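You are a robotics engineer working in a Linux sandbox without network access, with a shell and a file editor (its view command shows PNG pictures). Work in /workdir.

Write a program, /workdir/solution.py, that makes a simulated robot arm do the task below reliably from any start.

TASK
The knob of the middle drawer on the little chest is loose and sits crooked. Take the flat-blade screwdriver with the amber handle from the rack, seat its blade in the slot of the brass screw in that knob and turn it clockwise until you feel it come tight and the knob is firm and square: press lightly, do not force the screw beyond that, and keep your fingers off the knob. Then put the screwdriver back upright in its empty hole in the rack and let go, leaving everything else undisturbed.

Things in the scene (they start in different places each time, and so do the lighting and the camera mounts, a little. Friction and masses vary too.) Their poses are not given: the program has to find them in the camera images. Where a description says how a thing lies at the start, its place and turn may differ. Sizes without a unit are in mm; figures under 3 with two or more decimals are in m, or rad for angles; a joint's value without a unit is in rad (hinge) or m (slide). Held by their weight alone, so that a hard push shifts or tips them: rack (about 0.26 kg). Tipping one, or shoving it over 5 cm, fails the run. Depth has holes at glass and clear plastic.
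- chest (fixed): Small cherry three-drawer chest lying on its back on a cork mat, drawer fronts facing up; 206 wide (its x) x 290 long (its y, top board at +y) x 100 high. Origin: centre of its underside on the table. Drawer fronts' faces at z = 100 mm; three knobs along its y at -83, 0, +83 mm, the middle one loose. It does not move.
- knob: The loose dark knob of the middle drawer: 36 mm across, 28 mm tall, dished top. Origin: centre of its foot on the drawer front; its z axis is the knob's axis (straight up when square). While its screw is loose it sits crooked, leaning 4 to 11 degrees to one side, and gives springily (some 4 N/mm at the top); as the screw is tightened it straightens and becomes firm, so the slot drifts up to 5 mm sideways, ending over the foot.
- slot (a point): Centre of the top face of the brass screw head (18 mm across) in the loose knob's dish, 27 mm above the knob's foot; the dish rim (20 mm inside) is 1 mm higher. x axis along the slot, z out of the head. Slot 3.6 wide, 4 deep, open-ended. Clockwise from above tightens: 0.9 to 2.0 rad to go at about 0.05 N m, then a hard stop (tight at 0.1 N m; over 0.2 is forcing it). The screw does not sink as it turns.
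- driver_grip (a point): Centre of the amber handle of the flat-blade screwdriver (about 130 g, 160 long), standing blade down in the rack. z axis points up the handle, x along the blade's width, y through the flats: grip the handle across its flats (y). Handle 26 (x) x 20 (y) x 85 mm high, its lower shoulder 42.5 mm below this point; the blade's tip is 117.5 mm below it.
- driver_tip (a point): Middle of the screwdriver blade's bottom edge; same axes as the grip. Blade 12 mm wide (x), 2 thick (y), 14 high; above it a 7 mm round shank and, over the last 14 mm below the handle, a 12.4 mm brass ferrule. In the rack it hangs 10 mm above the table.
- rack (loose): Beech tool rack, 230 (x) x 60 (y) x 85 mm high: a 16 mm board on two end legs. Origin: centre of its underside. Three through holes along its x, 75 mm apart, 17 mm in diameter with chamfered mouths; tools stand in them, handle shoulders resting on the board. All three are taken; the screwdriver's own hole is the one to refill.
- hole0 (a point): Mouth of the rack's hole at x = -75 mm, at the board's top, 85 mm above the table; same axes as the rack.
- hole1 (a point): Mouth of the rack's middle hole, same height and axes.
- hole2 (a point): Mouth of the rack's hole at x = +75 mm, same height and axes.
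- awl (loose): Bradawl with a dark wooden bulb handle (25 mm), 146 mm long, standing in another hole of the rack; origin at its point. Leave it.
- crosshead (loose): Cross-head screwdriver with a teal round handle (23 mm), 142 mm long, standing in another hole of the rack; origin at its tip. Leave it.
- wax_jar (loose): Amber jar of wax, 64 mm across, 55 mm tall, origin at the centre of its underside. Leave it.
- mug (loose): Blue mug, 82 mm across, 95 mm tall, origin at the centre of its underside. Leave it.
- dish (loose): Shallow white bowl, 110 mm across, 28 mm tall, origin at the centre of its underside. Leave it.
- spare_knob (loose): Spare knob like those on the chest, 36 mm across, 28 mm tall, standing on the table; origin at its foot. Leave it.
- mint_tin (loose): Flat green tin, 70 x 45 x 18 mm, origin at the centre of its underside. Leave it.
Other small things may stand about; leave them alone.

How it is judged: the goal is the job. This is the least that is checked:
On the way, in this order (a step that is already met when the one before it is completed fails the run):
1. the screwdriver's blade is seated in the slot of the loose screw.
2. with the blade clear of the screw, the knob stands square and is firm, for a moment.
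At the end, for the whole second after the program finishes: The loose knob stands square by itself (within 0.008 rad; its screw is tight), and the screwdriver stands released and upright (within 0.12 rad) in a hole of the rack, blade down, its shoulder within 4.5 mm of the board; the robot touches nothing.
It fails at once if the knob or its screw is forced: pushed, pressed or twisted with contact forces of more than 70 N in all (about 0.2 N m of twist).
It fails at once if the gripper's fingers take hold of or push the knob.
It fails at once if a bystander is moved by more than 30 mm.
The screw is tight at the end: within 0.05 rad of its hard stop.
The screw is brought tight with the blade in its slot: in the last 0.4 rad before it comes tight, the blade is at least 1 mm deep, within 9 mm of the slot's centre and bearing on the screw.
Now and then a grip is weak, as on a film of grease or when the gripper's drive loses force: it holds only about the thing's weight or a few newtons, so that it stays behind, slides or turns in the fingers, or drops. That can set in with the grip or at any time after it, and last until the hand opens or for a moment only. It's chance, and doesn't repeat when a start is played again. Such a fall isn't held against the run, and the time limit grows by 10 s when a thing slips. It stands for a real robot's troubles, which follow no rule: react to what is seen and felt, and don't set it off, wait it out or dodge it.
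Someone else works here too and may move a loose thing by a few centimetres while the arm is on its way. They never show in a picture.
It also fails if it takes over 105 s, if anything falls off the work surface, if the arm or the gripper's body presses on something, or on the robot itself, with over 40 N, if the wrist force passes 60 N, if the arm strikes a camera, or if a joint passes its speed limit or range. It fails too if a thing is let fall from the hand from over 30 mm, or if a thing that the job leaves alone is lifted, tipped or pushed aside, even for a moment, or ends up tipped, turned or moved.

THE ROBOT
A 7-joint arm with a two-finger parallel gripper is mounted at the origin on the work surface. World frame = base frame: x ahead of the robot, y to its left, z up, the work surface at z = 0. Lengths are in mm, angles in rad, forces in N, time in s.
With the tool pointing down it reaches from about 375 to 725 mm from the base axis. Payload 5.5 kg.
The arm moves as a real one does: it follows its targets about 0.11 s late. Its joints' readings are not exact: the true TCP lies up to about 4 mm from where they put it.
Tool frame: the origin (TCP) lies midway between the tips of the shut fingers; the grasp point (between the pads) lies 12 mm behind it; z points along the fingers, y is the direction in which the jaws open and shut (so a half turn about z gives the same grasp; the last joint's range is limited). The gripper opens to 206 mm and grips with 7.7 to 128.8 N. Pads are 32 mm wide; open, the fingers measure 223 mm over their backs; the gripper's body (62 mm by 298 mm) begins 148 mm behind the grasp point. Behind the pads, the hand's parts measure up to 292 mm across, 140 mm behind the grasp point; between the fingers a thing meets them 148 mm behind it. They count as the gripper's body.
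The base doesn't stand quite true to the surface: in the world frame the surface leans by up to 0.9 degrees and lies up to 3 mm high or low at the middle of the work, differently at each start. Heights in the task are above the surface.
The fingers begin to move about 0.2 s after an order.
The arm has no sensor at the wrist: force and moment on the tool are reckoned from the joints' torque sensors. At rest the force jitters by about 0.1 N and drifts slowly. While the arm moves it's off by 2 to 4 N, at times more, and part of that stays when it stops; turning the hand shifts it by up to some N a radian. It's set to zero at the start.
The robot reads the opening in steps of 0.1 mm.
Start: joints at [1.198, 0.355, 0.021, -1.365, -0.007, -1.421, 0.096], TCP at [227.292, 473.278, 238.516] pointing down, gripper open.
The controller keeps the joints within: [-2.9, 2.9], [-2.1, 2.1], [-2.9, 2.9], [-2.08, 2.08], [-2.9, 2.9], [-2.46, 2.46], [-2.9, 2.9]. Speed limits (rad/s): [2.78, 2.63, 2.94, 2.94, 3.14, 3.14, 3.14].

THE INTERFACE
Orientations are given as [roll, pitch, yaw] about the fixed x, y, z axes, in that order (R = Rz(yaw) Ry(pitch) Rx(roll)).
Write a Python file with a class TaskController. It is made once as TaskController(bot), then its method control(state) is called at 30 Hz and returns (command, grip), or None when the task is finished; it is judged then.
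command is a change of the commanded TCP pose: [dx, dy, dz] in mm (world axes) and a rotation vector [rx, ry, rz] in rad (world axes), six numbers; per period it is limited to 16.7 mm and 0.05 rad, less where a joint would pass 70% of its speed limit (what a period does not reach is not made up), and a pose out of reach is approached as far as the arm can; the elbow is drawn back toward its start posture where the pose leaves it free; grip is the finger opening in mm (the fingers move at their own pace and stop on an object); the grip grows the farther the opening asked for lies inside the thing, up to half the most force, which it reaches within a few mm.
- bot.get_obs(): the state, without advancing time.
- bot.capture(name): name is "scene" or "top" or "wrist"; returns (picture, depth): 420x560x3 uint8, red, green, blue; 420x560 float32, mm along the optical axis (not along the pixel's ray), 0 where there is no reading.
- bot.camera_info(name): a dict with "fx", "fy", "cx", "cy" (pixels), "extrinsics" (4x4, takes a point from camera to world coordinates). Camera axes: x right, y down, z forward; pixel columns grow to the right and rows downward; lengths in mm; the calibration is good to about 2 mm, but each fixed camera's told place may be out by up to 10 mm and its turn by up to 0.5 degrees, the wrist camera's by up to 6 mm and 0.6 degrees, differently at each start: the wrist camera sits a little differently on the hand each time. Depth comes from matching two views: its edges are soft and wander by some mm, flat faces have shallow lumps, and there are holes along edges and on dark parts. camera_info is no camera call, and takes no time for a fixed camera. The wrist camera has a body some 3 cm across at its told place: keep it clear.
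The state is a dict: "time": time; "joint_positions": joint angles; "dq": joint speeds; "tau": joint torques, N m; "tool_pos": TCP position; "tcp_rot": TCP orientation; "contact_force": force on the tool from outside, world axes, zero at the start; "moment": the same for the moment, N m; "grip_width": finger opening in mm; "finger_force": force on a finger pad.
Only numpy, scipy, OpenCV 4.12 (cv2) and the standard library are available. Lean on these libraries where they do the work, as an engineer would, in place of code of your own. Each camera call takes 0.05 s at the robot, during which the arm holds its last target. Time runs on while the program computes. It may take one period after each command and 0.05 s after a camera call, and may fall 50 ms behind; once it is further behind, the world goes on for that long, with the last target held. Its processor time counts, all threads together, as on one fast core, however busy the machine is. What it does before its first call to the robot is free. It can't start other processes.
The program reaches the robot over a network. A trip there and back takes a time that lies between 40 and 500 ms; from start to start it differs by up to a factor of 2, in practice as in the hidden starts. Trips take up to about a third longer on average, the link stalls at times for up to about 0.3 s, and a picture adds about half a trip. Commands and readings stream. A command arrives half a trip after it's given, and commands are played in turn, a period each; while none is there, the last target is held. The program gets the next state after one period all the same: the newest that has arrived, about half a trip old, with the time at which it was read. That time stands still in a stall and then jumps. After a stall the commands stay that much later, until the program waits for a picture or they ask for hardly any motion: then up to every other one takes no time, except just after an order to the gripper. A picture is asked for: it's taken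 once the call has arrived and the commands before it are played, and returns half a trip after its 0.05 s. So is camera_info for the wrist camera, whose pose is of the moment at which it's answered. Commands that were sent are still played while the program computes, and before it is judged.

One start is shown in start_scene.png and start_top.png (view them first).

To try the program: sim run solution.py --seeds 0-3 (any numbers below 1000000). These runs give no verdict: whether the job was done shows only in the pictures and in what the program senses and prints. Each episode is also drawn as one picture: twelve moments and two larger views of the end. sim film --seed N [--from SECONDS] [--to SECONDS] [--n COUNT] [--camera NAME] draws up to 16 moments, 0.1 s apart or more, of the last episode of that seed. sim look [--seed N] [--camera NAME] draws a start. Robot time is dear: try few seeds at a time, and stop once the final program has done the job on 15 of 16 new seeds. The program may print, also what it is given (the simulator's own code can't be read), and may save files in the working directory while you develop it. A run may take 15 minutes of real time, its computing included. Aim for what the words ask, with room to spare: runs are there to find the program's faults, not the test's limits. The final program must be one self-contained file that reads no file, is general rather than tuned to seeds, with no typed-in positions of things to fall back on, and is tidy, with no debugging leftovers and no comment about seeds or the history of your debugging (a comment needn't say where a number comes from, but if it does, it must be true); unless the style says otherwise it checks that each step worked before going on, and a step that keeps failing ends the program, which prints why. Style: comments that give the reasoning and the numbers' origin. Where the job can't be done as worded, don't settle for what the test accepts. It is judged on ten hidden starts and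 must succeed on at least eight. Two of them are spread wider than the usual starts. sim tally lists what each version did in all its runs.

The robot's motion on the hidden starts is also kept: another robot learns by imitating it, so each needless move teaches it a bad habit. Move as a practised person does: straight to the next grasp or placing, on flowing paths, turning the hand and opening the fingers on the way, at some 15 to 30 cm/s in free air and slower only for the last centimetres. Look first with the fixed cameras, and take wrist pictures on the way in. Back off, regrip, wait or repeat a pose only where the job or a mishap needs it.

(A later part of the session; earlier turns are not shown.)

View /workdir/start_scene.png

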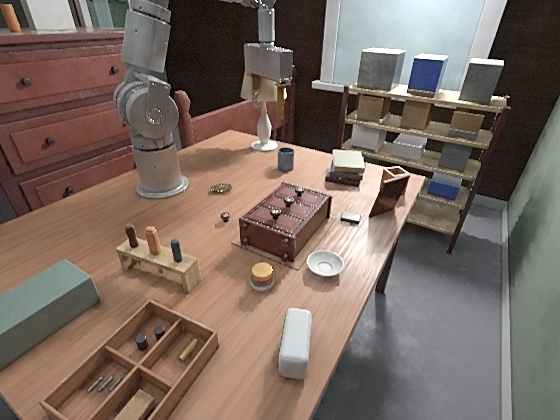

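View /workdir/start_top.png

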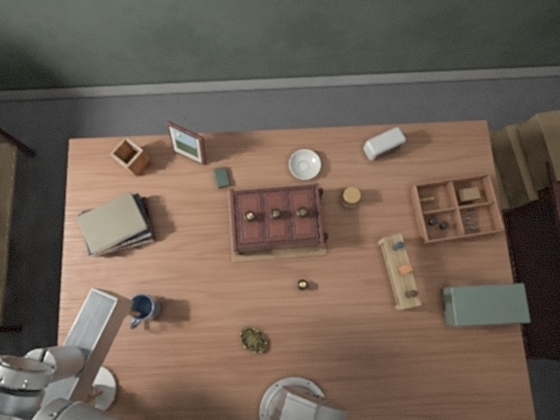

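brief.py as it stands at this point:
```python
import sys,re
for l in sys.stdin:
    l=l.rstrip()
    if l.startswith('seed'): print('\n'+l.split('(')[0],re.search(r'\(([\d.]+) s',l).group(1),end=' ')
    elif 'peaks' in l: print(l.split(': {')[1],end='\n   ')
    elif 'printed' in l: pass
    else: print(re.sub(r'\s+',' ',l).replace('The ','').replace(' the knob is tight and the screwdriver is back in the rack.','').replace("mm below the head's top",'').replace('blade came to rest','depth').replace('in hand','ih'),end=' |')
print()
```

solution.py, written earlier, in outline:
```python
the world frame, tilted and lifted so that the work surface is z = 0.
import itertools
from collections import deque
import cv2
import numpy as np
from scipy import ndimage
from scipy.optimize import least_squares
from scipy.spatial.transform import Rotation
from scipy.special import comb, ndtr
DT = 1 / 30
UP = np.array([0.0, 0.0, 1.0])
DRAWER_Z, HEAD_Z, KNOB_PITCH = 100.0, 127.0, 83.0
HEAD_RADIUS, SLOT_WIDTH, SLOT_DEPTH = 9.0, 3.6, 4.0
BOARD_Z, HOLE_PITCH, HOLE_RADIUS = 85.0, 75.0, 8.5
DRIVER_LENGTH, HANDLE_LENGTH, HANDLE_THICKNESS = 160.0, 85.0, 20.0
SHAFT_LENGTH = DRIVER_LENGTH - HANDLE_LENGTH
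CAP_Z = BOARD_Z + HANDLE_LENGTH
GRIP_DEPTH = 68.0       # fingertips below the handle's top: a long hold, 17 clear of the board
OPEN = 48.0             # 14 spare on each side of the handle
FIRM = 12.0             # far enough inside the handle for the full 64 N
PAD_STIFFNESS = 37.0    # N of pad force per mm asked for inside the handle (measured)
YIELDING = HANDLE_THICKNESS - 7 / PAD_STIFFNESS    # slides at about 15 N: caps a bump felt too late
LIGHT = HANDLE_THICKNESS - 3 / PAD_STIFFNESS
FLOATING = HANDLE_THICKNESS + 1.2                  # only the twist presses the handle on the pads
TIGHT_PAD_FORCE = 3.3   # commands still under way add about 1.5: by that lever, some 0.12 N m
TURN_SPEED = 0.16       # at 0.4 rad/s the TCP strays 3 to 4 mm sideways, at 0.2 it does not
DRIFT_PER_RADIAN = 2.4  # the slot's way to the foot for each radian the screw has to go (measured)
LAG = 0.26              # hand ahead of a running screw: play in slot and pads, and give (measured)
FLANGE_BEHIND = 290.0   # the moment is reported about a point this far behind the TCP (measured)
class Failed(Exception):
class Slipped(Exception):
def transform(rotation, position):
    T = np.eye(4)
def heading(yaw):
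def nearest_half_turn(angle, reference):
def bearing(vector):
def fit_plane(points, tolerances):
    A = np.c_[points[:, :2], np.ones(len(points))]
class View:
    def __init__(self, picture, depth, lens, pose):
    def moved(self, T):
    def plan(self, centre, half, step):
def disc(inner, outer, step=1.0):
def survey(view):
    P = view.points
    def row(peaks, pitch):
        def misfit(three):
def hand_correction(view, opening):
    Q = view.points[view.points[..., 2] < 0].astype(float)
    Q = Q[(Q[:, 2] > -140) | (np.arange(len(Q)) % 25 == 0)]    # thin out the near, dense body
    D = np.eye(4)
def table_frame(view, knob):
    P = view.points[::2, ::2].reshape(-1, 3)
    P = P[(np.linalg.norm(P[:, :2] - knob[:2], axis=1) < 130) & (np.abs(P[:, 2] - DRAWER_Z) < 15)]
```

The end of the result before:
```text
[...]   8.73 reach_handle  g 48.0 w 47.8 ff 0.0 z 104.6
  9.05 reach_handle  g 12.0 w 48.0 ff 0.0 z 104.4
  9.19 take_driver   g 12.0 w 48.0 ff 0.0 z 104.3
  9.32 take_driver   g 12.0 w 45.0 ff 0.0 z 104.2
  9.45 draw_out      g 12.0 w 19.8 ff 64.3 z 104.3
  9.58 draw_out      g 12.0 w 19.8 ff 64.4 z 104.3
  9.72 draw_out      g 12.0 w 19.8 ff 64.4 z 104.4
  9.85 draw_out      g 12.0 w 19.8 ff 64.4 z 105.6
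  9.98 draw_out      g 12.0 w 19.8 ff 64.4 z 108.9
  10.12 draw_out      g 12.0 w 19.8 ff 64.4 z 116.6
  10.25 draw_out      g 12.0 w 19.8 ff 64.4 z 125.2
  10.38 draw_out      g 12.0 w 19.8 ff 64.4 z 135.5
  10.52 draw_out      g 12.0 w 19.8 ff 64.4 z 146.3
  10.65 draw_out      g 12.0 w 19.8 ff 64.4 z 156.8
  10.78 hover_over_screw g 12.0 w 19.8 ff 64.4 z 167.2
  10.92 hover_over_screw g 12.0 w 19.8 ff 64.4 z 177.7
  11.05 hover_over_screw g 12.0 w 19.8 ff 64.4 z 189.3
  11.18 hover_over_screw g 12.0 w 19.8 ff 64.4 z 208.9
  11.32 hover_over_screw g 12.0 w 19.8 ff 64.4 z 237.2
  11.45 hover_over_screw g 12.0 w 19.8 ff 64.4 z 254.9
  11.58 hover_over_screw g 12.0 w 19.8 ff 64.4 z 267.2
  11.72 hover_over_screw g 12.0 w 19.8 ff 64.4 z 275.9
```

```bash
cd /workdir && sim run solution.py --seeds 58-61 > f3.txt; sim run solution.py --seeds 62-65 > f4.txt; cat f3.txt f4.txt | grep -v "drawn, picture" | python3 brief.py; grep -h picture f3.txt f4.txt
```

```text

seed 58: ran  35.02 'wrist_N': 13.74, 'joint_speed': 0.39}
    knob leans by 2.2 mm: about 0.92 rad to go. | depth 3.8 . | hand turned 1.46 rad and the screw 1.11. | Done: |
seed 59: ran  40.4 'wrist_N': 19.87, 'joint_speed': 0.39}
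    knob leans by 4.3 mm: about 1.80 rad to go. | depth 3.5 . | hand turned 2.16 rad and the screw 1.81. | Done: |
seed 60: ran  36.66 'wrist_N': 19.53, 'joint_speed': 0.39}
    knob leans by 2.2 mm: about 0.93 rad to go. | depth 3.6 . | hand turned 1.48 rad and the screw 1.08. | Done: |
seed 61: ran  37.55 'wrist_N': 12.13, 'joint_speed': 0.28}
    knob leans by 3.4 mm: about 1.41 rad to go. | depth 4.0 . | hand turned 1.86 rad and the screw 1.50. | Done: |4 run |
seed 62: ran  36.33 'wrist_N': 17.69, 'joint_speed': 0.3}
    knob leans by 3.2 mm: about 1.32 rad to go. | depth 2.8 . | hand turned 1.65 rad and the screw 1.25. | Done: |
seed 63: ran  42.73 'wrist_N': 13.09, 'joint_speed': 0.37}
    knob leans by 4.1 mm: about 1.70 rad to go. | grip has weakened on the way. | depth 3.8 . | hand turned 2.12 rad and the screw 1.74. | Done: |
seed 64: ran  35.61 'wrist_N': 12.3, 'joint_speed': 0.26}
    knob leans by 2.2 mm: about 0.90 rad to go. | depth 4.3 . | hand turned 1.43 rad and the screw 1.06. | Done: |
seed 65: ran  35.62 'wrist_N': 18.22, 'joint_speed': 0.39}
    knob leans by 2.0 mm: about 0.90 rad to go. | depth 3.2 . | hand turned 1.36 rad and the screw 0.94. | Done: |4 run |
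seed 58 drawn, picture: /workdir/pics/film_79_58.png
seed 59 drawn, picture: /workdir/pics/film_79_59.png
seed 60 drawn, picture: /workdir/pics/film_79_60.png
seed 61 drawn, picture: /workdir/pics/film_79_61.png
seed 62 drawn, picture: /workdir/pics/film_83_62.png
seed 63 drawn, picture: /workdir/pics/film_83_63.png
seed 64 drawn, picture: /workdir/pics/film_83_64.png
seed 65 drawn, picture: /workdir/pics/film_83_65.png
```

```bash
cd /workdir && python3 - <<'E'
import cv2,glob,numpy as np,os
T=[]
for s in range(50,66):
    f=sorted(glob.glob('pics/film_*_%d.png'%s),key=os.path.getmtime)
    if not f: print('none',s); continue
    im=cv2.imread(f[-1]); t=im[675:,:].copy(); t=cv2.resize(t,None,fx=.55,fy=.55,interpolation=cv2.INTER_AREA); cv2.putText(t,str(s),(5,40),0,.8,(0,255,255),2); T.append(t)
while len(T)%3: T.append(0*T[0])
cv2.imwrite('o.png',np.vstack([np.hstack(T[i:i+3]) for i in range(0,len(T),3)]))
E
md5sum solution.py; sim tally | tail -30
```

View /workdir/o.png

View /workdir/pics/film_83_63.png

```text
none 53
0bd8fb10f3b4eda3200afbba5d4d2953  solution.py
versions 1-4: 11 runs
version 5, dev.py: 3 runs, on seeds 1-3; peak wrist force 72 N, highest fall 0 mm, largest shift of a thing to be left alone 1 mm
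version 6, dev.py: 4 runs, on seeds 1-4; peak wrist force 23 N, highest fall 0 mm, largest shift of a thing to be left alone 3 mm
version 7, dev.py: 6 runs, on seeds 4-9; peak wrist force 20 N, highest fall 1 mm, largest shift of a thing to be left alone 2 mm
version 8, dev.py: 8 runs, on seeds 10-17; peak wrist force 23 N, highest fall 10 mm, largest shift of a thing to be left alone 2 mm
version 9, dev.py: 7 runs, on seeds 10-16; peak wrist force 20 N, highest fall 1 mm, largest shift of a thing to be left alone 2 mm
version 10, dev.py: 10 runs, on seeds 20-29; peak wrist force 23 N, highest fall 0 mm, largest shift of a thing to be left alone 3 mm
version 11, dev.py: 4 runs, on seeds 30-33; peak wrist force 20 N, highest fall 1 mm, largest shift of a thing to be left alone 3 mm
version 12, solution.py: 4 runs, on seeds 40-43; peak wrist force 19 N, highest fall 90 mm, largest shift of a thing to be left alone 2 mm
version 13, dev.py: 2 runs, on seeds 40,43; peak wrist force 20 N, highest fall 14 mm, largest shift of a thing to be left alone 2 mm
version 14, dev.py: 4 runs, on seeds 27,32,40,43; peak wrist force 19 N, highest fall 0 mm, largest shift of a thing to be left alone 2 mm
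version 15, dev.py: 4 runs, on seeds 43-46; peak wrist force 17 N, highest fall 1 mm, largest shift of a thing to be left alone 2 mm
version 16, solution.py as it stands: 16 runs, on seeds 50-65; peak wrist force 20 N, highest fall 3 mm, largest shift of a thing to be left alone 8 mm
```

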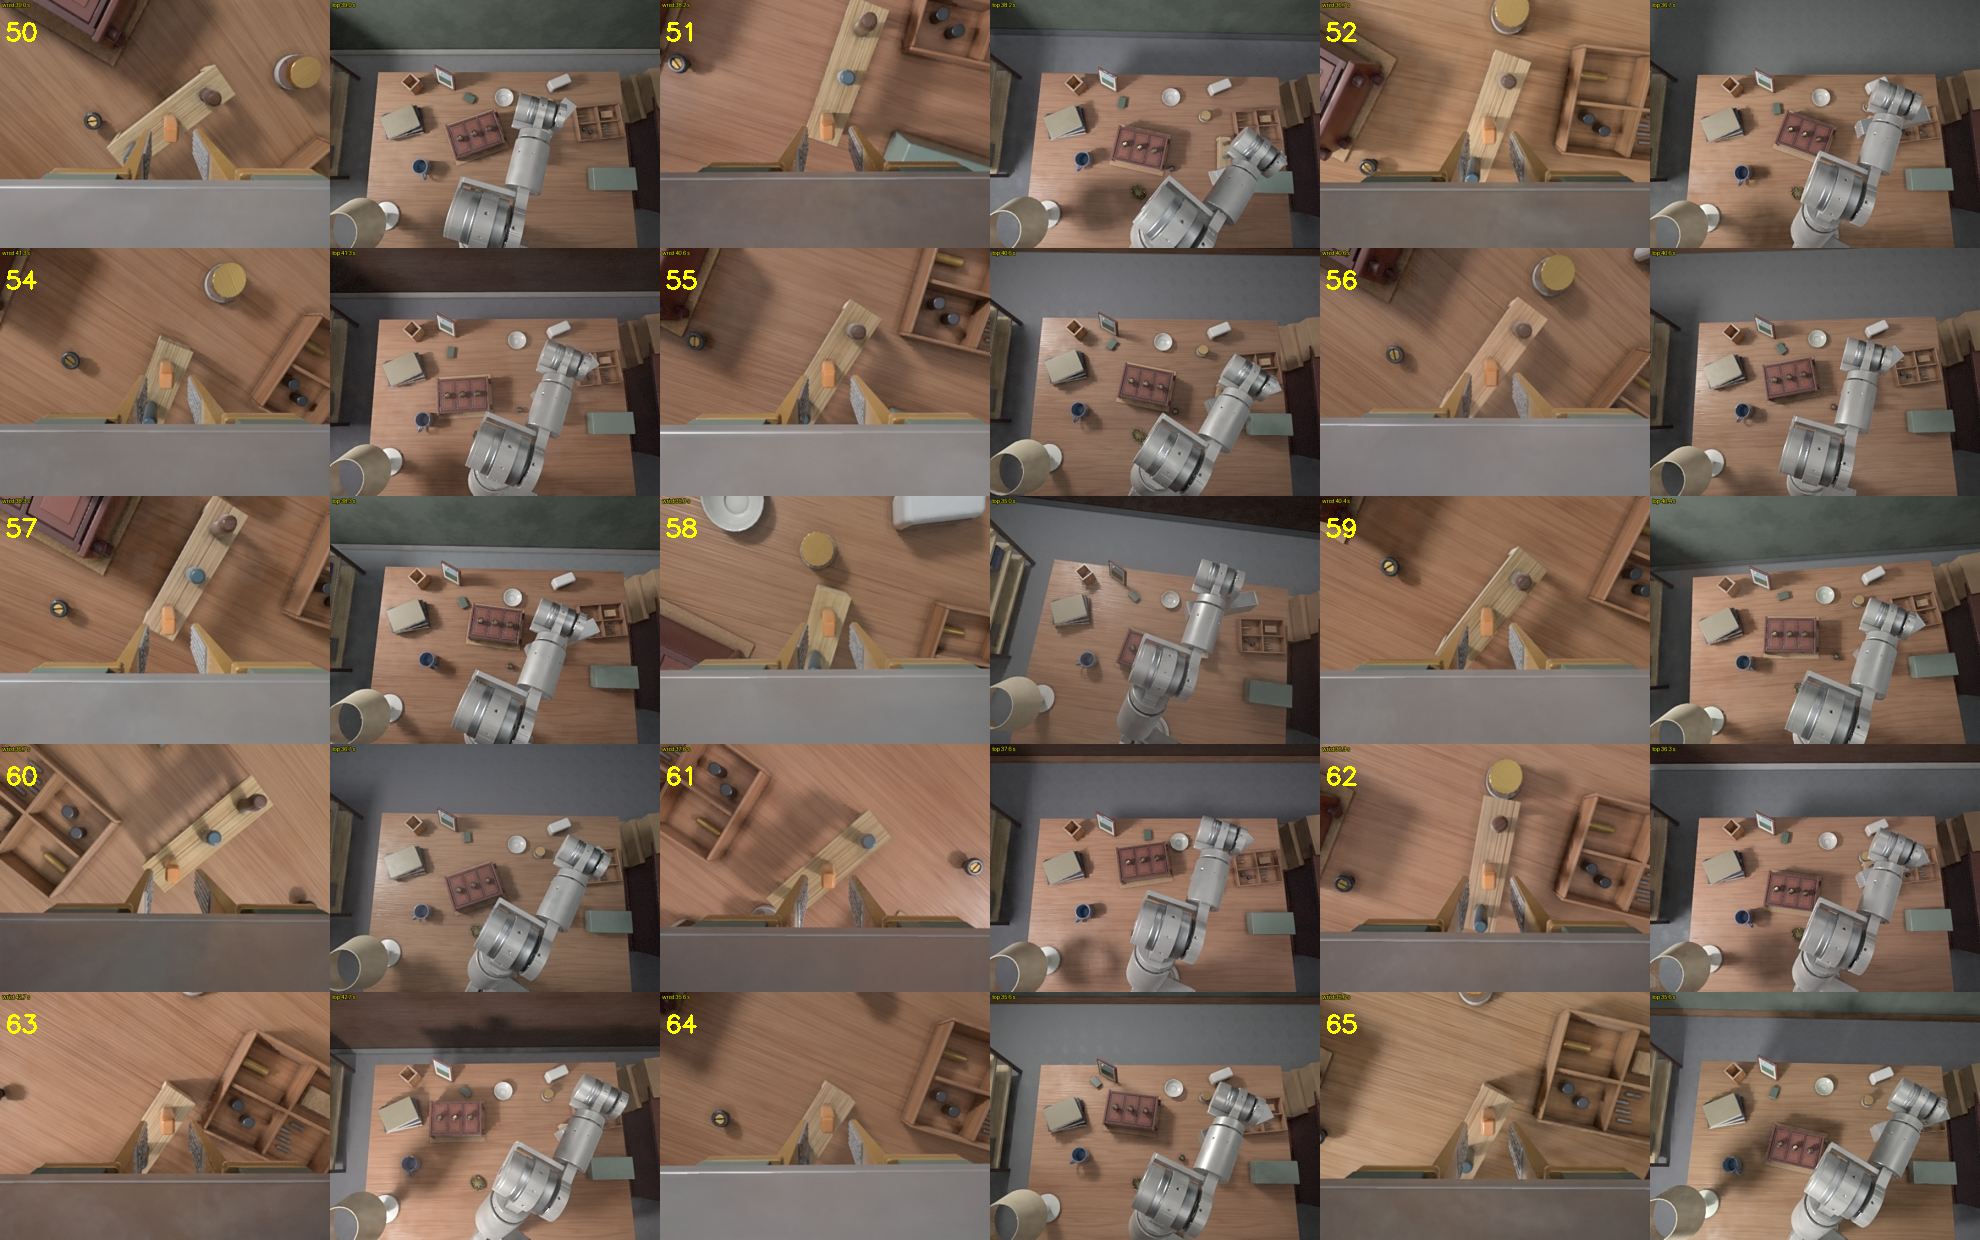

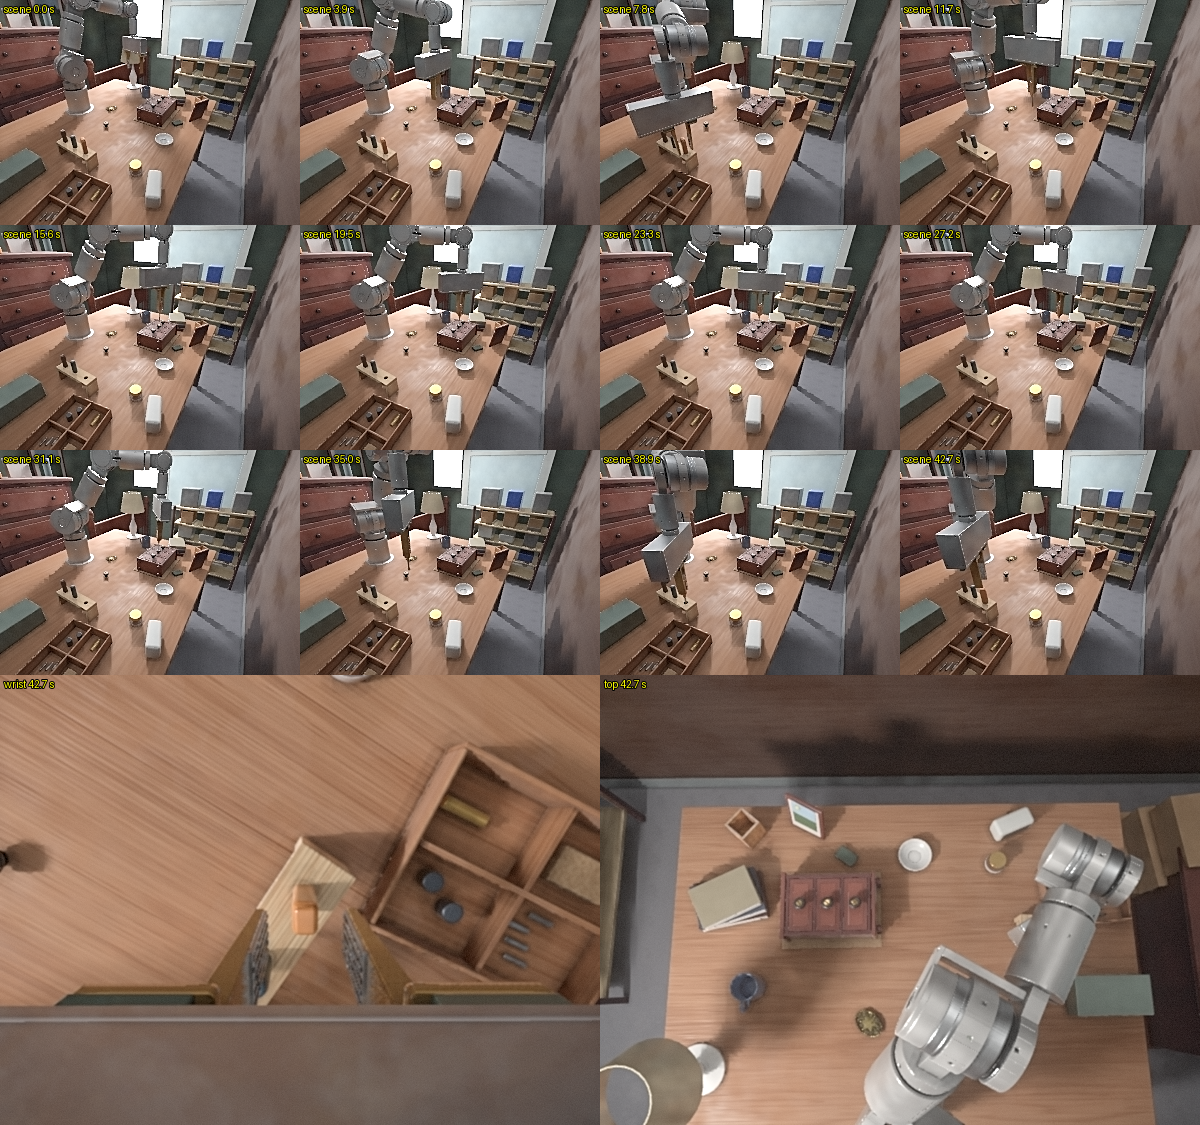

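```bash
cd /workdir && sim tally --help; sim --help; sim tally | head; cat f1.txt | head -30
```

```text
usage: sim tally [-h] [program]

positional arguments:
  program

options:
  -h, --help  show this help message and exit
usage: sim [-h] {run,look,film,tally} ...

positional arguments:
  {run,look,film,tally}

options:
  -h, --help            show this help message and exit
versions 1-4: 11 runs
version 5, dev.py: 3 runs, on seeds 1-3; peak wrist force 72 N, highest fall 0 mm, largest shift of a thing to be left alone 1 mm
version 6, dev.py: 4 runs, on seeds 1-4; peak wrist force 23 N, highest fall 0 mm, largest shift of a thing to be left alone 3 mm
version 7, dev.py: 6 runs, on seeds 4-9; peak wrist force 20 N, highest fall 1 mm, largest shift of a thing to be left alone 2 mm
version 8, dev.py: 8 runs, on seeds 10-17; peak wrist force 23 N, highest fall 10 mm, largest shift of a thing to be left alone 2 mm
version 9, dev.py: 7 runs, on seeds 10-16; peak wrist force 20 N, highest fall 1 mm, largest shift of a thing to be left alone 2 mm
version 10, dev.py: 10 runs, on seeds 20-29; peak wrist force 23 N, highest fall 0 mm, largest shift of a thing to be left alone 3 mm
version 11, dev.py: 4 runs, on seeds 30-33; peak wrist force 20 N, highest fall 1 mm, largest shift of a thing to be left alone 3 mm
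version 12, solution.py: 4 runs, on seeds 40-43; peak wrist force 19 N, highest fall 90 mm, largest shift of a thing to be left alone 2 mm
version 13, dev.py: 2 runs, on seeds 40,43; peak wrist force 20 N, highest fall 14 mm, largest shift of a thing to be left alone 2 mm
seed 50: ran (39.0 s, 0.07 s of it while the program computed)
  peaks (forces smoothed over 0.04 s; joint_speed as a share of its limit): {'wrist_N': 14.09, 'joint_speed': 0.34}
  printed:
    The knob leans by 4.5 mm: about 1.89 rad to go.
    The blade came to rest 3.3 mm below the head's top.
    The hand turned 2.10 rad and the screw 1.75.
    Done: the knob is tight and the screwdriver is back in the rack.
seed 51: ran (38.23 s)
  peaks (forces smoothed over 0.04 s; joint_speed as a share of its limit): {'wrist_N': 14.59, 'joint_speed': 0.38}
  printed:
    The knob leans by 2.9 mm: about 1.22 rad to go.
    The grip is poor: taking hold again.
    The grip has weakened on the way.
    The blade came to rest 3.4 mm below the head's top.
    The hand turned 1.56 rad and the screw 1.15.
    Done: the knob is tight and the screwdriver is back in the rack.
seed 52: ran (36.66 s, 0.05 s of it while the program computed)
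  peaks (forces smoothed over 0.04 s; joint_speed as a share of its limit): {'wrist_N': 16.23, 'joint_speed': 0.4}
  printed:
    The knob leans by 3.4 mm: about 1.43 rad to go.
    The blade came to rest 4.5 mm below the head's top.
    The hand turned 1.72 rad and the screw 1.39.
    Done: the knob is tight and the screwdriver is back in the rack.
seed 53: ran (40.79 s, 0.14 s of it while the program computed)
  peaks (forces smoothed over 0.04 s; joint_speed as a share of its limit): {'wrist_N': 15.7, 'joint_speed': 0.34}
  printed:
    The knob leans by 4.6 mm: about 1.93 rad to go.
    The blade came to rest 4.1 mm below the head's top.
    The hand turned 2.24 rad and the screw 1.90.
    Done: the knob is tight and the screwdriver is back in the rack.
```

```bash
cd /workdir && for s in $(seq 50 65); do sim film --seed $s --from 0 --to 25 --n 2 --camera top; done 2>&1 | tee films.txt; python3 -c "
import cv2
print(cv2.imread(open('films.txt').read().split()[-1]).shape)"
```

```text
picture: /workdir/pics/part_6_50.png
picture: /workdir/pics/part_7_51.png
picture: /workdir/pics/part_8_52.png
picture: /workdir/pics/part_9_53.png
picture: /workdir/pics/part_10_54.png
picture: /workdir/pics/part_11_55.png
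picture: /workdir/pics/part_12_56.png
picture: /workdir/pics/part_13_57.png
picture: /workdir/pics/part_14_58.png
picture: /workdir/pics/part_15_59.png
picture: /workdir/pics/part_16_60.png
picture: /workdir/pics/part_17_61.png
picture: /workdir/pics/part_18_62.png
picture: /workdir/pics/part_19_63.png
picture: /workdir/pics/part_20_64.png
picture: /workdir/pics/part_21_65.png
(450, 1200, 3)
```

```bash
cd /workdir && python3 - <<'E'
import cv2,numpy as np
T=[]
for l in open('films.txt'):
    f=l.split()[-1]; im=cv2.imread(f); a,b=im[:,:600],im[:,600:]
    ga,gb=[cv2.cvtColor(x,cv2.COLOR_BGR2GRAY) for x in(a,b)]
    t=np.dstack([gb,gb,ga])[170:370,360:560]; t=cv2.resize(t,None,fx=2.3,fy=2.3,interpolation=cv2.INTER_CUBIC); cv2.putText(t,f[-6:-4],(5,25),0,.8,(0,255,255),2); T.append(t)
cv2.imwrite('o.png',np.vstack([np.hstack(T[i:i+4]) for i in range(0,16,4)]))
E
```

View /workdir/o.png

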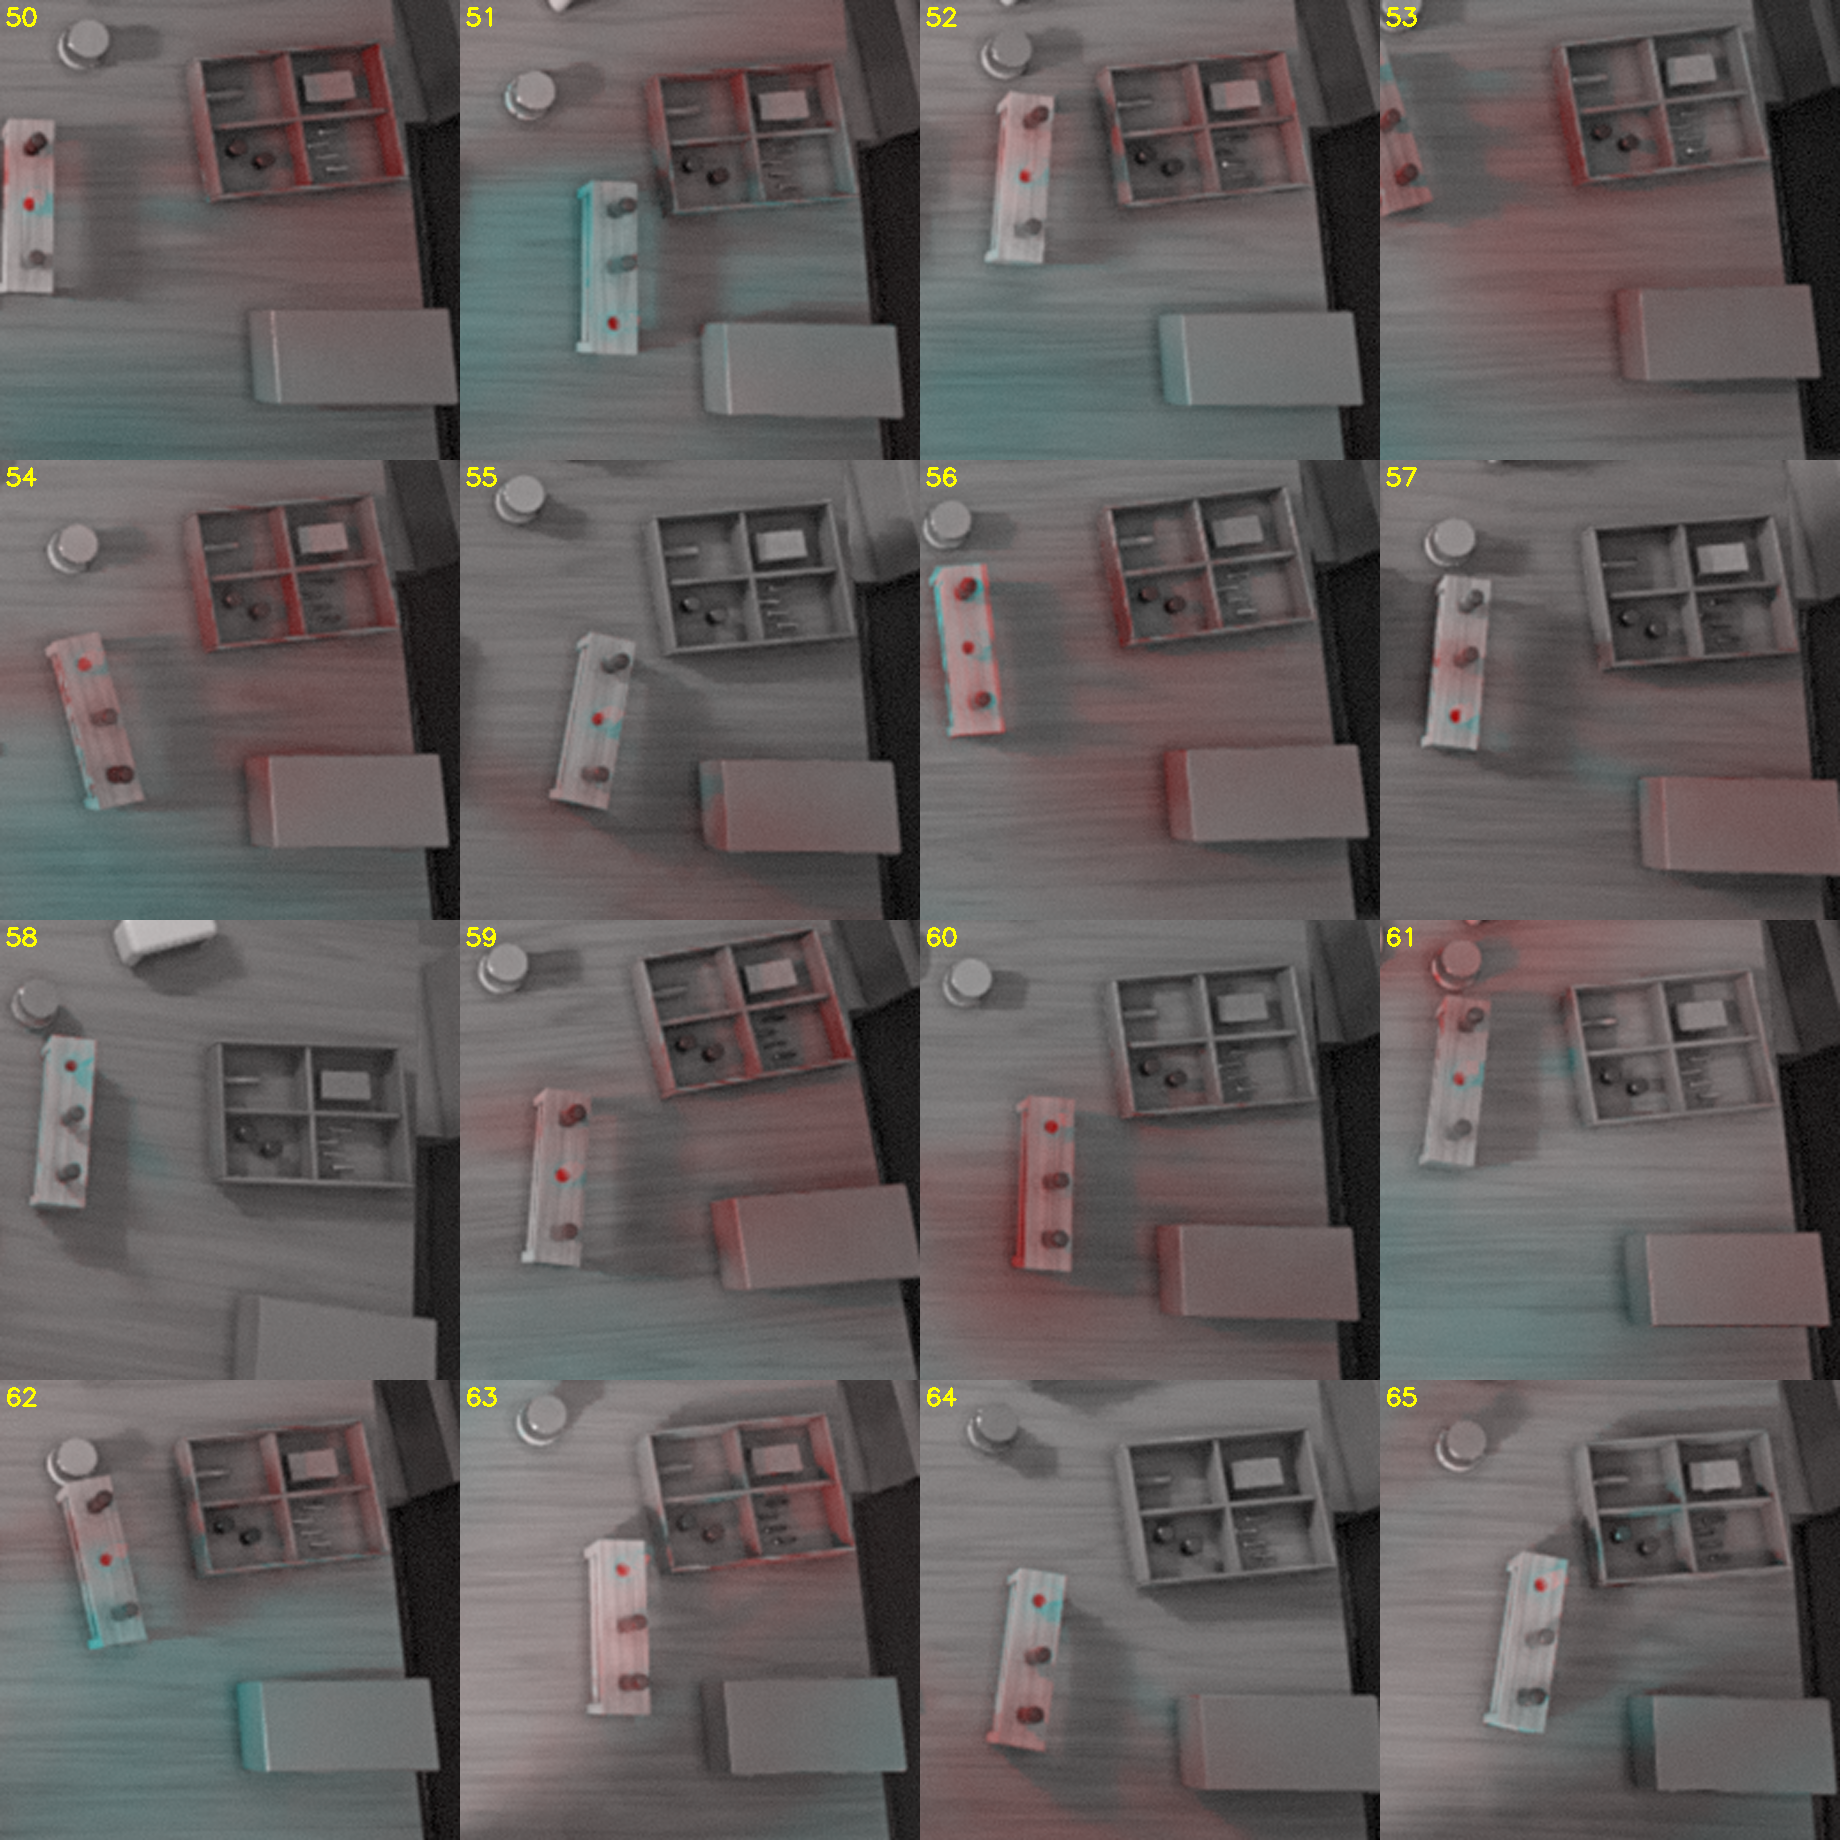

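```bash
cd /workdir && f=$(sim film --seed 56 --from 6.5 --to 14 --n 16 --camera wrist | cut -d' ' -f2); cp $f o.png
```

View /workdir/o.png

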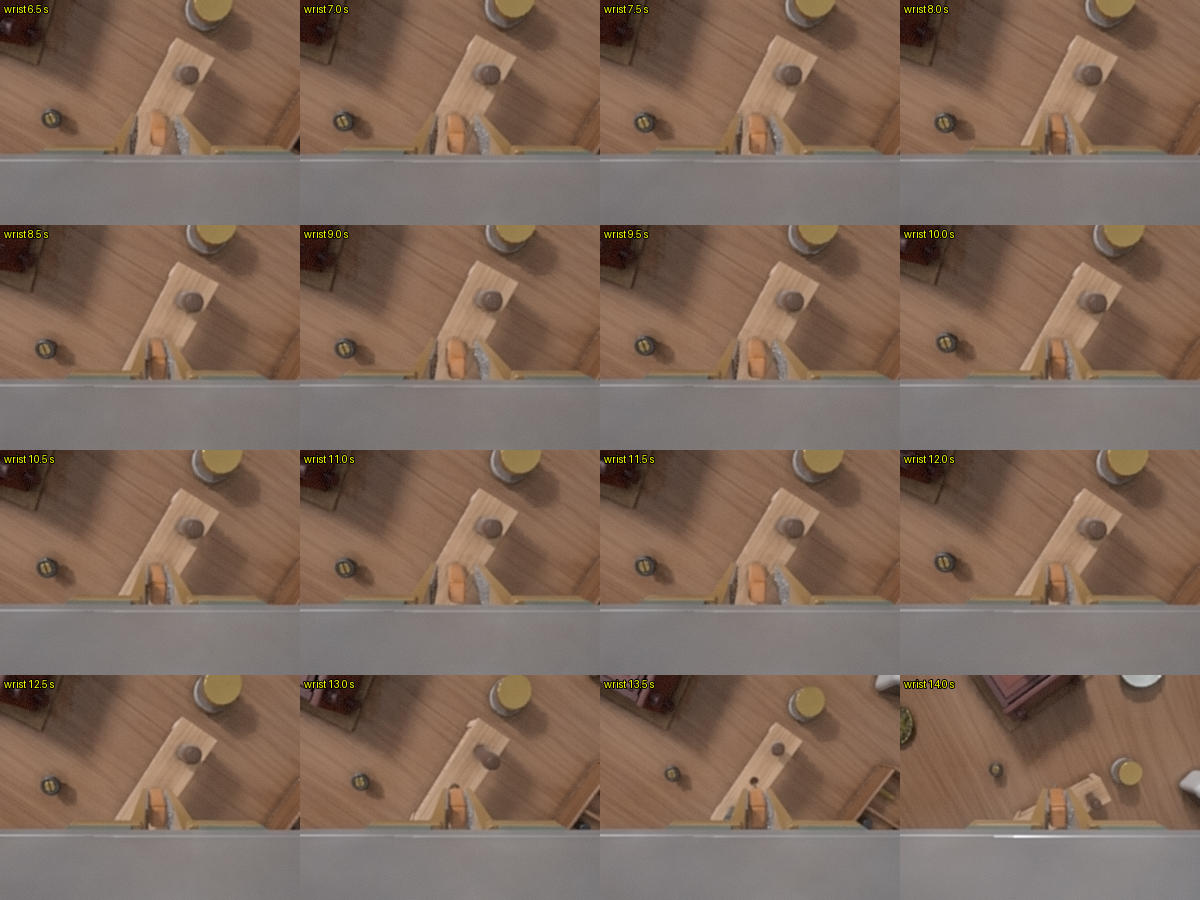

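```bash
cd /workdir && f=$(sim film --seed 56 --from 12.3 --to 13.4 --n 12 --camera wrist | cut -d' ' -f2); cp $f o.png; cat > dr.py <<'E'
import pickle,numpy as np,glob,os
import solution as S
fs=sorted(glob.glob('data/r_*.pkl'),key=os.path.getmtime)[-32:]
for f in fs:
    log,pics=pickle.load(open(f,'rb'))
    k=[j for j,l in enumerate(log) if l[3]=='draw_out']
    if not k: continue
    j=k[-1]
    while log[j-1][3]=='draw_out': j-=1
    L=log[j:j+70]; yaw=L[0][2]
    P=np.array([l[0]['tool_pos'] for l in L]); C=np.array([l[1] for l in L]); F=np.array([l[0]['contact_force'] for l in L])
    h=P[:,2]-C[0,2]
    # planned line
    cz=C[:,2]-C[0,2]; m=cz<75; cx=[np.interp(h,cz[m],C[m,i]) for i in(0,1)]
    e=P[:,:2]-np.array(cx).T; ea=e@S.heading(yaw)[:2]; ec=e@S.heading(yaw+np.pi/2)[:2]
    at=lambda a,z:np.interp(z,np.maximum.accumulate(h),a)
    w=(h>35)&(h<75)
    p=[p for p in pics if p[0]=='look_with_driver']
    print(f[7:12],'along',np.round([at(ea,z) for z in(2,10,25,45,60,75)],1),'across',np.round([at(ec,z) for z in(2,25,45,60)],1),'Fz min %.1f'%(F[w,2].min()-np.median(F[(h>10)&(h<35),2])),'y-b %.1f'%(yaw-S.bearing(C[0])),'r %.0f'%np.hypot(*C[0,:2]))
E
python3 dr.py
```

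View /workdir/o.png

```text
30384 along [ 1.2 -2.4 -0.   0.2  0.2 -0.6] across [0.2 0.2 0.2 0.2] Fz min -0.2 y-b 0.0 r 571
30654 along [ 1.  -0.9  0.5  0.5  0.4 -0.3] across [0.2 0.2 0.2 0.3] Fz min -0.4 y-b 0.4 r 554
27675 along [ 1.2 -1.7  0.2  0.3  0.4 -0.7] across [-0.1  0.   0.   0. ] Fz min -0.2 y-b 0.3 r 614
33317 along [ 1.3 -2.1  0.2  0.2  0.1 -0.6] across [0.2 0.3 0.4 0.4] Fz min -1.2 y-b 0.1 r 510
32159 along [ 1.2 -1.5  0.2  0.2  0.1 -0.6] across [0.8 0.3 0.2 0.2] Fz min -0.7 y-b -0.3 r 632
32423 along [-2.  -1.8  0.3  0.3  0.2 -0.6] across [-0.2  0.5  0.2  0.2] Fz min -0.3 y-b 0.0 r 578
34602 along [1.1 1.1 0.3 0.5 0.2 0.2] across [ 1.1  0.3 -0.1  0.1] Fz min -0.0 y-b 0.6 r 676
34089 along [ 1.  -1.3  0.3  0.3  0.2  0.1] across [0.  0.1 0.1 0.2] Fz min -1.2 y-b 0.2 r 596
28945 along [-2.3 -2.2 -0.5  0.7  1.4  1. ] across [ 2.9 -0.4  0.4  1.1] Fz min -0.7 y-b 0.9 r 422
29624 along [ 1.4 -2.   0.3  0.3  0.2  0.1] across [-0.   0.3  0.4  0.4] Fz min -0.7 y-b 0.3 r 485
31367 along [-0.  -0.1  0.2  0.5  0.3  0.3] across [2.6 0.5 0.2 0.3] Fz min -1.0 y-b 0.4 r 717
30491 along [ 1.1 -1.7  0.2  0.2  0.  -0. ] across [0.8 0.5 0.5 0.4] Fz min 0.1 y-b -0.3 r 575
29904 along [ 1.  -0.8  0.5  0.5  0.3  0.2] across [0.  0.2 0.2 0.3] Fz min -1.6 y-b 0.5 r 602
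34520 along [-0.1  0.  -0.2 -0.6  1.8  2.1] across [ 1.  -0.  -0.2  0.7] Fz min -0.1 y-b 1.3 r 540
30767 along [ 1.1 -1.2  0.3  0.3  0.1  0. ] across [0.4 0.4 0.4 0.4] Fz min -0.3 y-b 0.2 r 683
31249 along [ 1.2 -1.5  0.3  0.3  0.2  0.2] across [-0.2  0.3  0.3  0.3] Fz min 0.0 y-b 0.6 r 578
30430 along [ 1.3 -1.3  0.3  0.3  0.2  0.1] across [0.3 0.3 0.3 0.4] Fz min -0.6 y-b 0.3 r 621
29962 along [0.3 0.  0.4 0.5 0.4 0.3] across [-0.  -0.1 -0.2  0.1] Fz min -0.5 y-b 1.1 r 600
33006 along [1.4 2.1 1.2 0.4 0.3 0.2] across [ 3.3  0.5 -0.1  0. ] Fz min -0.8 y-b 1.1 r 638
31714 along [ 1.1 -1.5  0.3  0.3  0.1  0.1] across [-0.2  0.1  0.   0.1] Fz min -0.7 y-b 0.3 r 520
33035 along [ 0.5 -0.1  0.4  0.5  0.4  0. ] across [ 0.3  0.1 -0.   0.2] Fz min -0.9 y-b 1.1 r 518
31068 along [0.6 0.3 0.3 0.3 0.2 0.2] across [ 3.2 -0.1 -0.2 -0. ] Fz min -0.8 y-b 1.1 r 567
28848 along [-2.3 -0.4  1.7  1.1  0.5  0.4] across [2.4 1.4 0.7 0.3] Fz min -0.8 y-b 0.8 r 499
28448 along [ 0.6 -1.1  0.2  0.4  0.3  0.3] across [-0.   0.4  0.1  0.2] Fz min -0.2 y-b 1.1 r 559
34125 along [ 1.2 -1.9  0.1  0.2  0.   0. ] across [0.3 0.4 0.4 0.4] Fz min -0.9 y-b 0.1 r 527
32519 along [ 0.6 -0.7  0.3  0.3  0.2  0. ] across [-0.7 -0.2 -0.2 -0.1] Fz min -1.0 y-b 1.0 r 535
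29157 along [ 1.1 -0.7  0.5  0.5  0.4  0.3] across [-0.4  0.1  0.1  0.2] Fz min -1.3 y-b 0.8 r 558
30913 along [-0.2 -0.4  0.3  0.5  0.3  0.2] across [0.1 0.1 0.  0.2] Fz min 0.3 y-b 0.6 r 443
31100 along [-0.8 -0.3  1.2  0.5  0.3  0.3] across [3.4 1.6 0.3 0.3] Fz min -0.0 y-b 0.5 r 589
32049 along [ 1.5 -1.6  0.2  0.3  0.1  0.1] across [-0.1  0.1  0.1  0.1] Fz min -0.8 y-b 0.3 r 614
30973 along [-1.  -1.1  0.2  0.4  0.3  0.3] across [2.  0.5 0.1 0.2] Fz min -0.5 y-b 1.0 r 501
31180 along [-1.   0.4  1.4  0.6  0.4  0.3] across [2.9 0.8 0.2 0.2] Fz min 0.5 y-b 1.1 r 632
```

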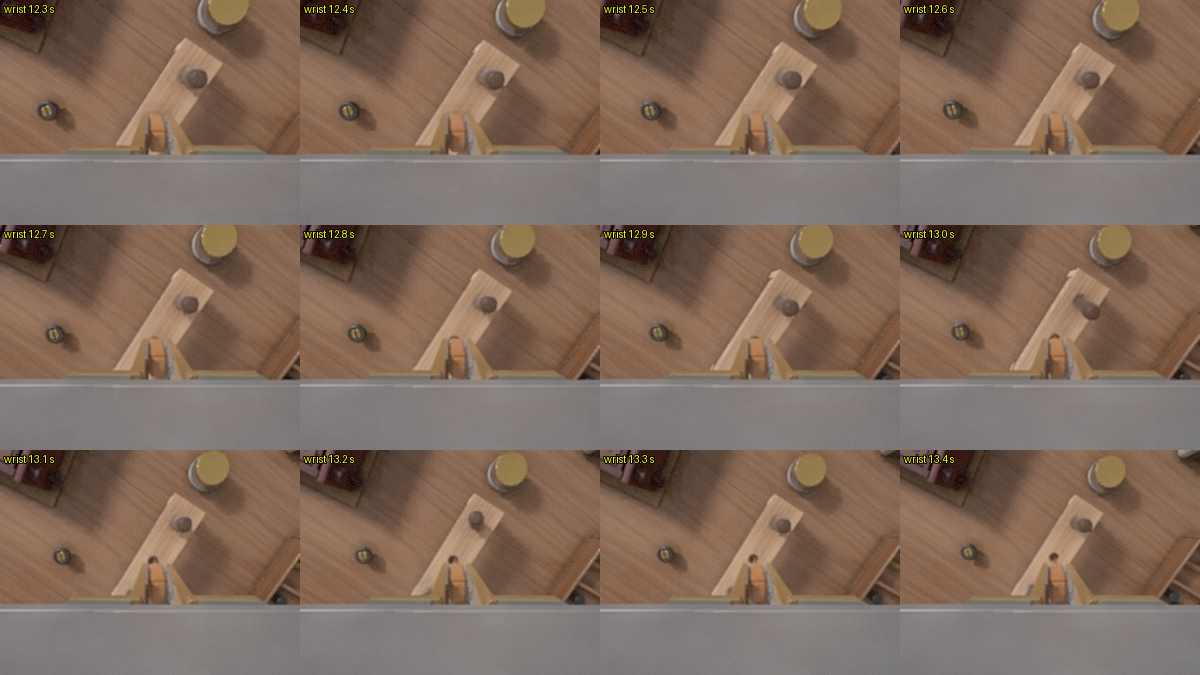

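```bash
cd /workdir && cat > rg.py <<'E'
import pickle,numpy as np,glob,os,sys
import solution as S
fs=['data/r_%s.pkl'%i for i in sys.argv[1:]] or sorted(glob.glob('data/r_*.pkl'),key=os.path.getmtime)
for f in fs:
    try: log,pics=pickle.load(open(f,'rb'))
    except Exception: continue
    ps=[p for p in pics if p[0]=='reach_handle' and len(p)==7 and p[5] is not None]
    if len(ps)<3 and not sys.argv[1:]: continue
    print(f); c0=None
    for nm,pic,dep,lens,st,Tw,Th in ps[1:]:
        hand=Tw@np.linalg.inv(Th); cap=S.find_handle(S.View(pic,dep,lens,Tw),hand[:3,3],60)[0]
        if c0 is None: c0=cap; R=S.Rotation.from_euler('z',-S.bearing(hand[:,0])); W=np.linalg.inv(hand@np.linalg.inv(S.transform(S.Rotation.from_euler('xyz',st['tcp_rot']),st['tool_pos'])))
        F=np.linalg.inv(W)
        k=next(j for j,l in enumerate(log) if l[0]['time']>st['time'] and l[0]['finger_force']>10)
        k2=next((j for j in range(k,len(log)) if log[j][0]['finger_force']<1),k)
        at=lambda j:R.apply((F@np.r_[log[j][0]['tool_pos'],1])[:3]-c0).round(1)
        print('  t %.1f cap'%st['time'],R.apply(cap-c0).round(1),'hand at pic',R.apply(hand[:3,3]-c0).round(1),'at grip',at(k),'at release',at(k2) if k2-k<90 else '')
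E
python3 rg.py; python3 - <<'E'
import pickle,numpy as np,glob,os
import solution as S
# hand error from its line at the moment of gripping
o=[]
for f in sorted(glob.glob('/workdir/data/r_*.pkl'),key=os.path.getmtime)[-32:]:
    log,_=pickle.load(open(f,'rb')); k=next(j for j,l in enumerate(log) if l[0]['finger_force']>10)
    e=log[k][0]['tool_pos']-log[k][1]; y=log[k][2]; o.append((e@S.heading(y),e@S.heading(y+np.pi/2),e[2]))
print(np.round(o,1).T)
E
```

```text
data/r_32423.pkl
  t 7.5 cap [0. 0. 0.] hand at pic [ -1.1   1.9 -69.9] at grip [  0.    0.5 -67.8] at release [ -0.4   0.2 -66.9]
  t 9.6 cap [0.2 0.2 0.6] hand at pic [ -0.8   0.2 -66.7] at grip [  0.3   0.1 -66.7] at release [ -0.1   0.4 -65.4]
  t 11.9 cap [-0.9  0.6  0.6] hand at pic [  0.1   0.5 -66.1] at grip [ -1.3   0.4 -67.4] at release [ -1.2   0.8 -64.9]
  t 14.1 cap [-1.4  0.8  0.3] hand at pic [ -0.8   0.8 -66. ] at grip [ -1.1   0.8 -67.1] at release 
data/r_28448.pkl
  t 7.3 cap [0. 0. 0.] hand at pic [  0.7  -1.  -67. ] at grip [  0.5   2.2 -70.2] at release [  0.4   0.1 -66.3]
  t 9.2 cap [0.3 0.6 0.6] hand at pic [  0.4   0.1 -65.6] at grip [  1.7  -0.2 -64.6] at release 
data/r_30973.pkl
  t 7.3 cap [0. 0. 0.] hand at pic [  1.1  -0.5 -68.1] at grip [  0.    1.8 -70.1] at release [  0.6  -0.2 -65.7]
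  t 9.0 cap [0.4 0.5 0.5] hand at pic [  0.7  -0.3 -65.2] at grip [  0.7   1.  -65.5] at release 
[[ 0.2  0.4  1.3 -0.2 -0.   0.   0.1  0.1  0.2 -0.  -0.1 -0.3  0.2 -0.1
   0.3  0.3  0.   2.2 -0.5 -0.   0.4  0.7 -0.3  0.6  0.1 -0.4 -0.3  1.
  -0.7 -0.2  0.   0.5]
 [ 0.4  1.1  0.7  0.4 -0.2  0.5  1.6 -0.2 -0.3  0.4 -1.3  0.5  0.2  0.4
   0.1  1.3  0.9  2.9  0.2  0.1  2.3  1.8  0.1  2.2  1.   1.1  1.6  1.8
  -2.1  1.   1.8  0.2]
 [-0.4  0.   0.4  0.3  0.1  0.1 -1.4  0.1 -0.2  0.2  0.   0.2  0.2 -0.4
   0.3 -1.   0.1 -3.1 -0.   0.  -2.9 -1.7 -0.5 -2.5  0.1 -1.6 -2.2 -0.2
   0.5 -0.  -1.9 -0.1]]
```

```bash
cd /workdir && f=$(sim film --seed 53 --from 36.5 --to 40.7 --n 4 --camera wrist | cut -d' ' -f2); cp $f o.png; md5sum solution.py; sim tally | tail -1; grep -nE "seed|debug|open\(|pickle" solution.py
```

View /workdir/o.png

```text
0bd8fb10f3b4eda3200afbba5d4d2953  solution.py
version 16, solution.py as it stands: 16 runs, on seeds 50-65; peak wrist force 20 N, highest fall 3 mm, largest shift of a thing to be left alone 8 mm
```

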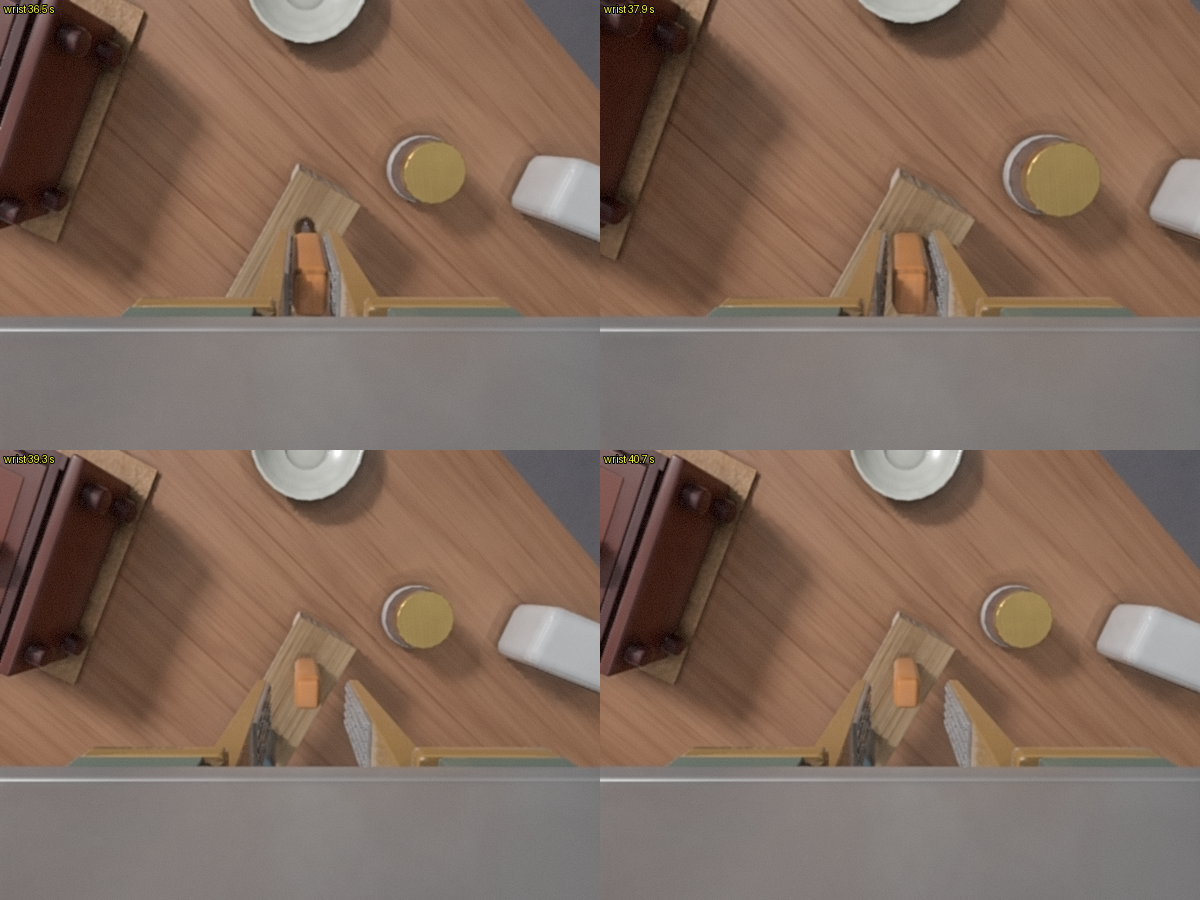

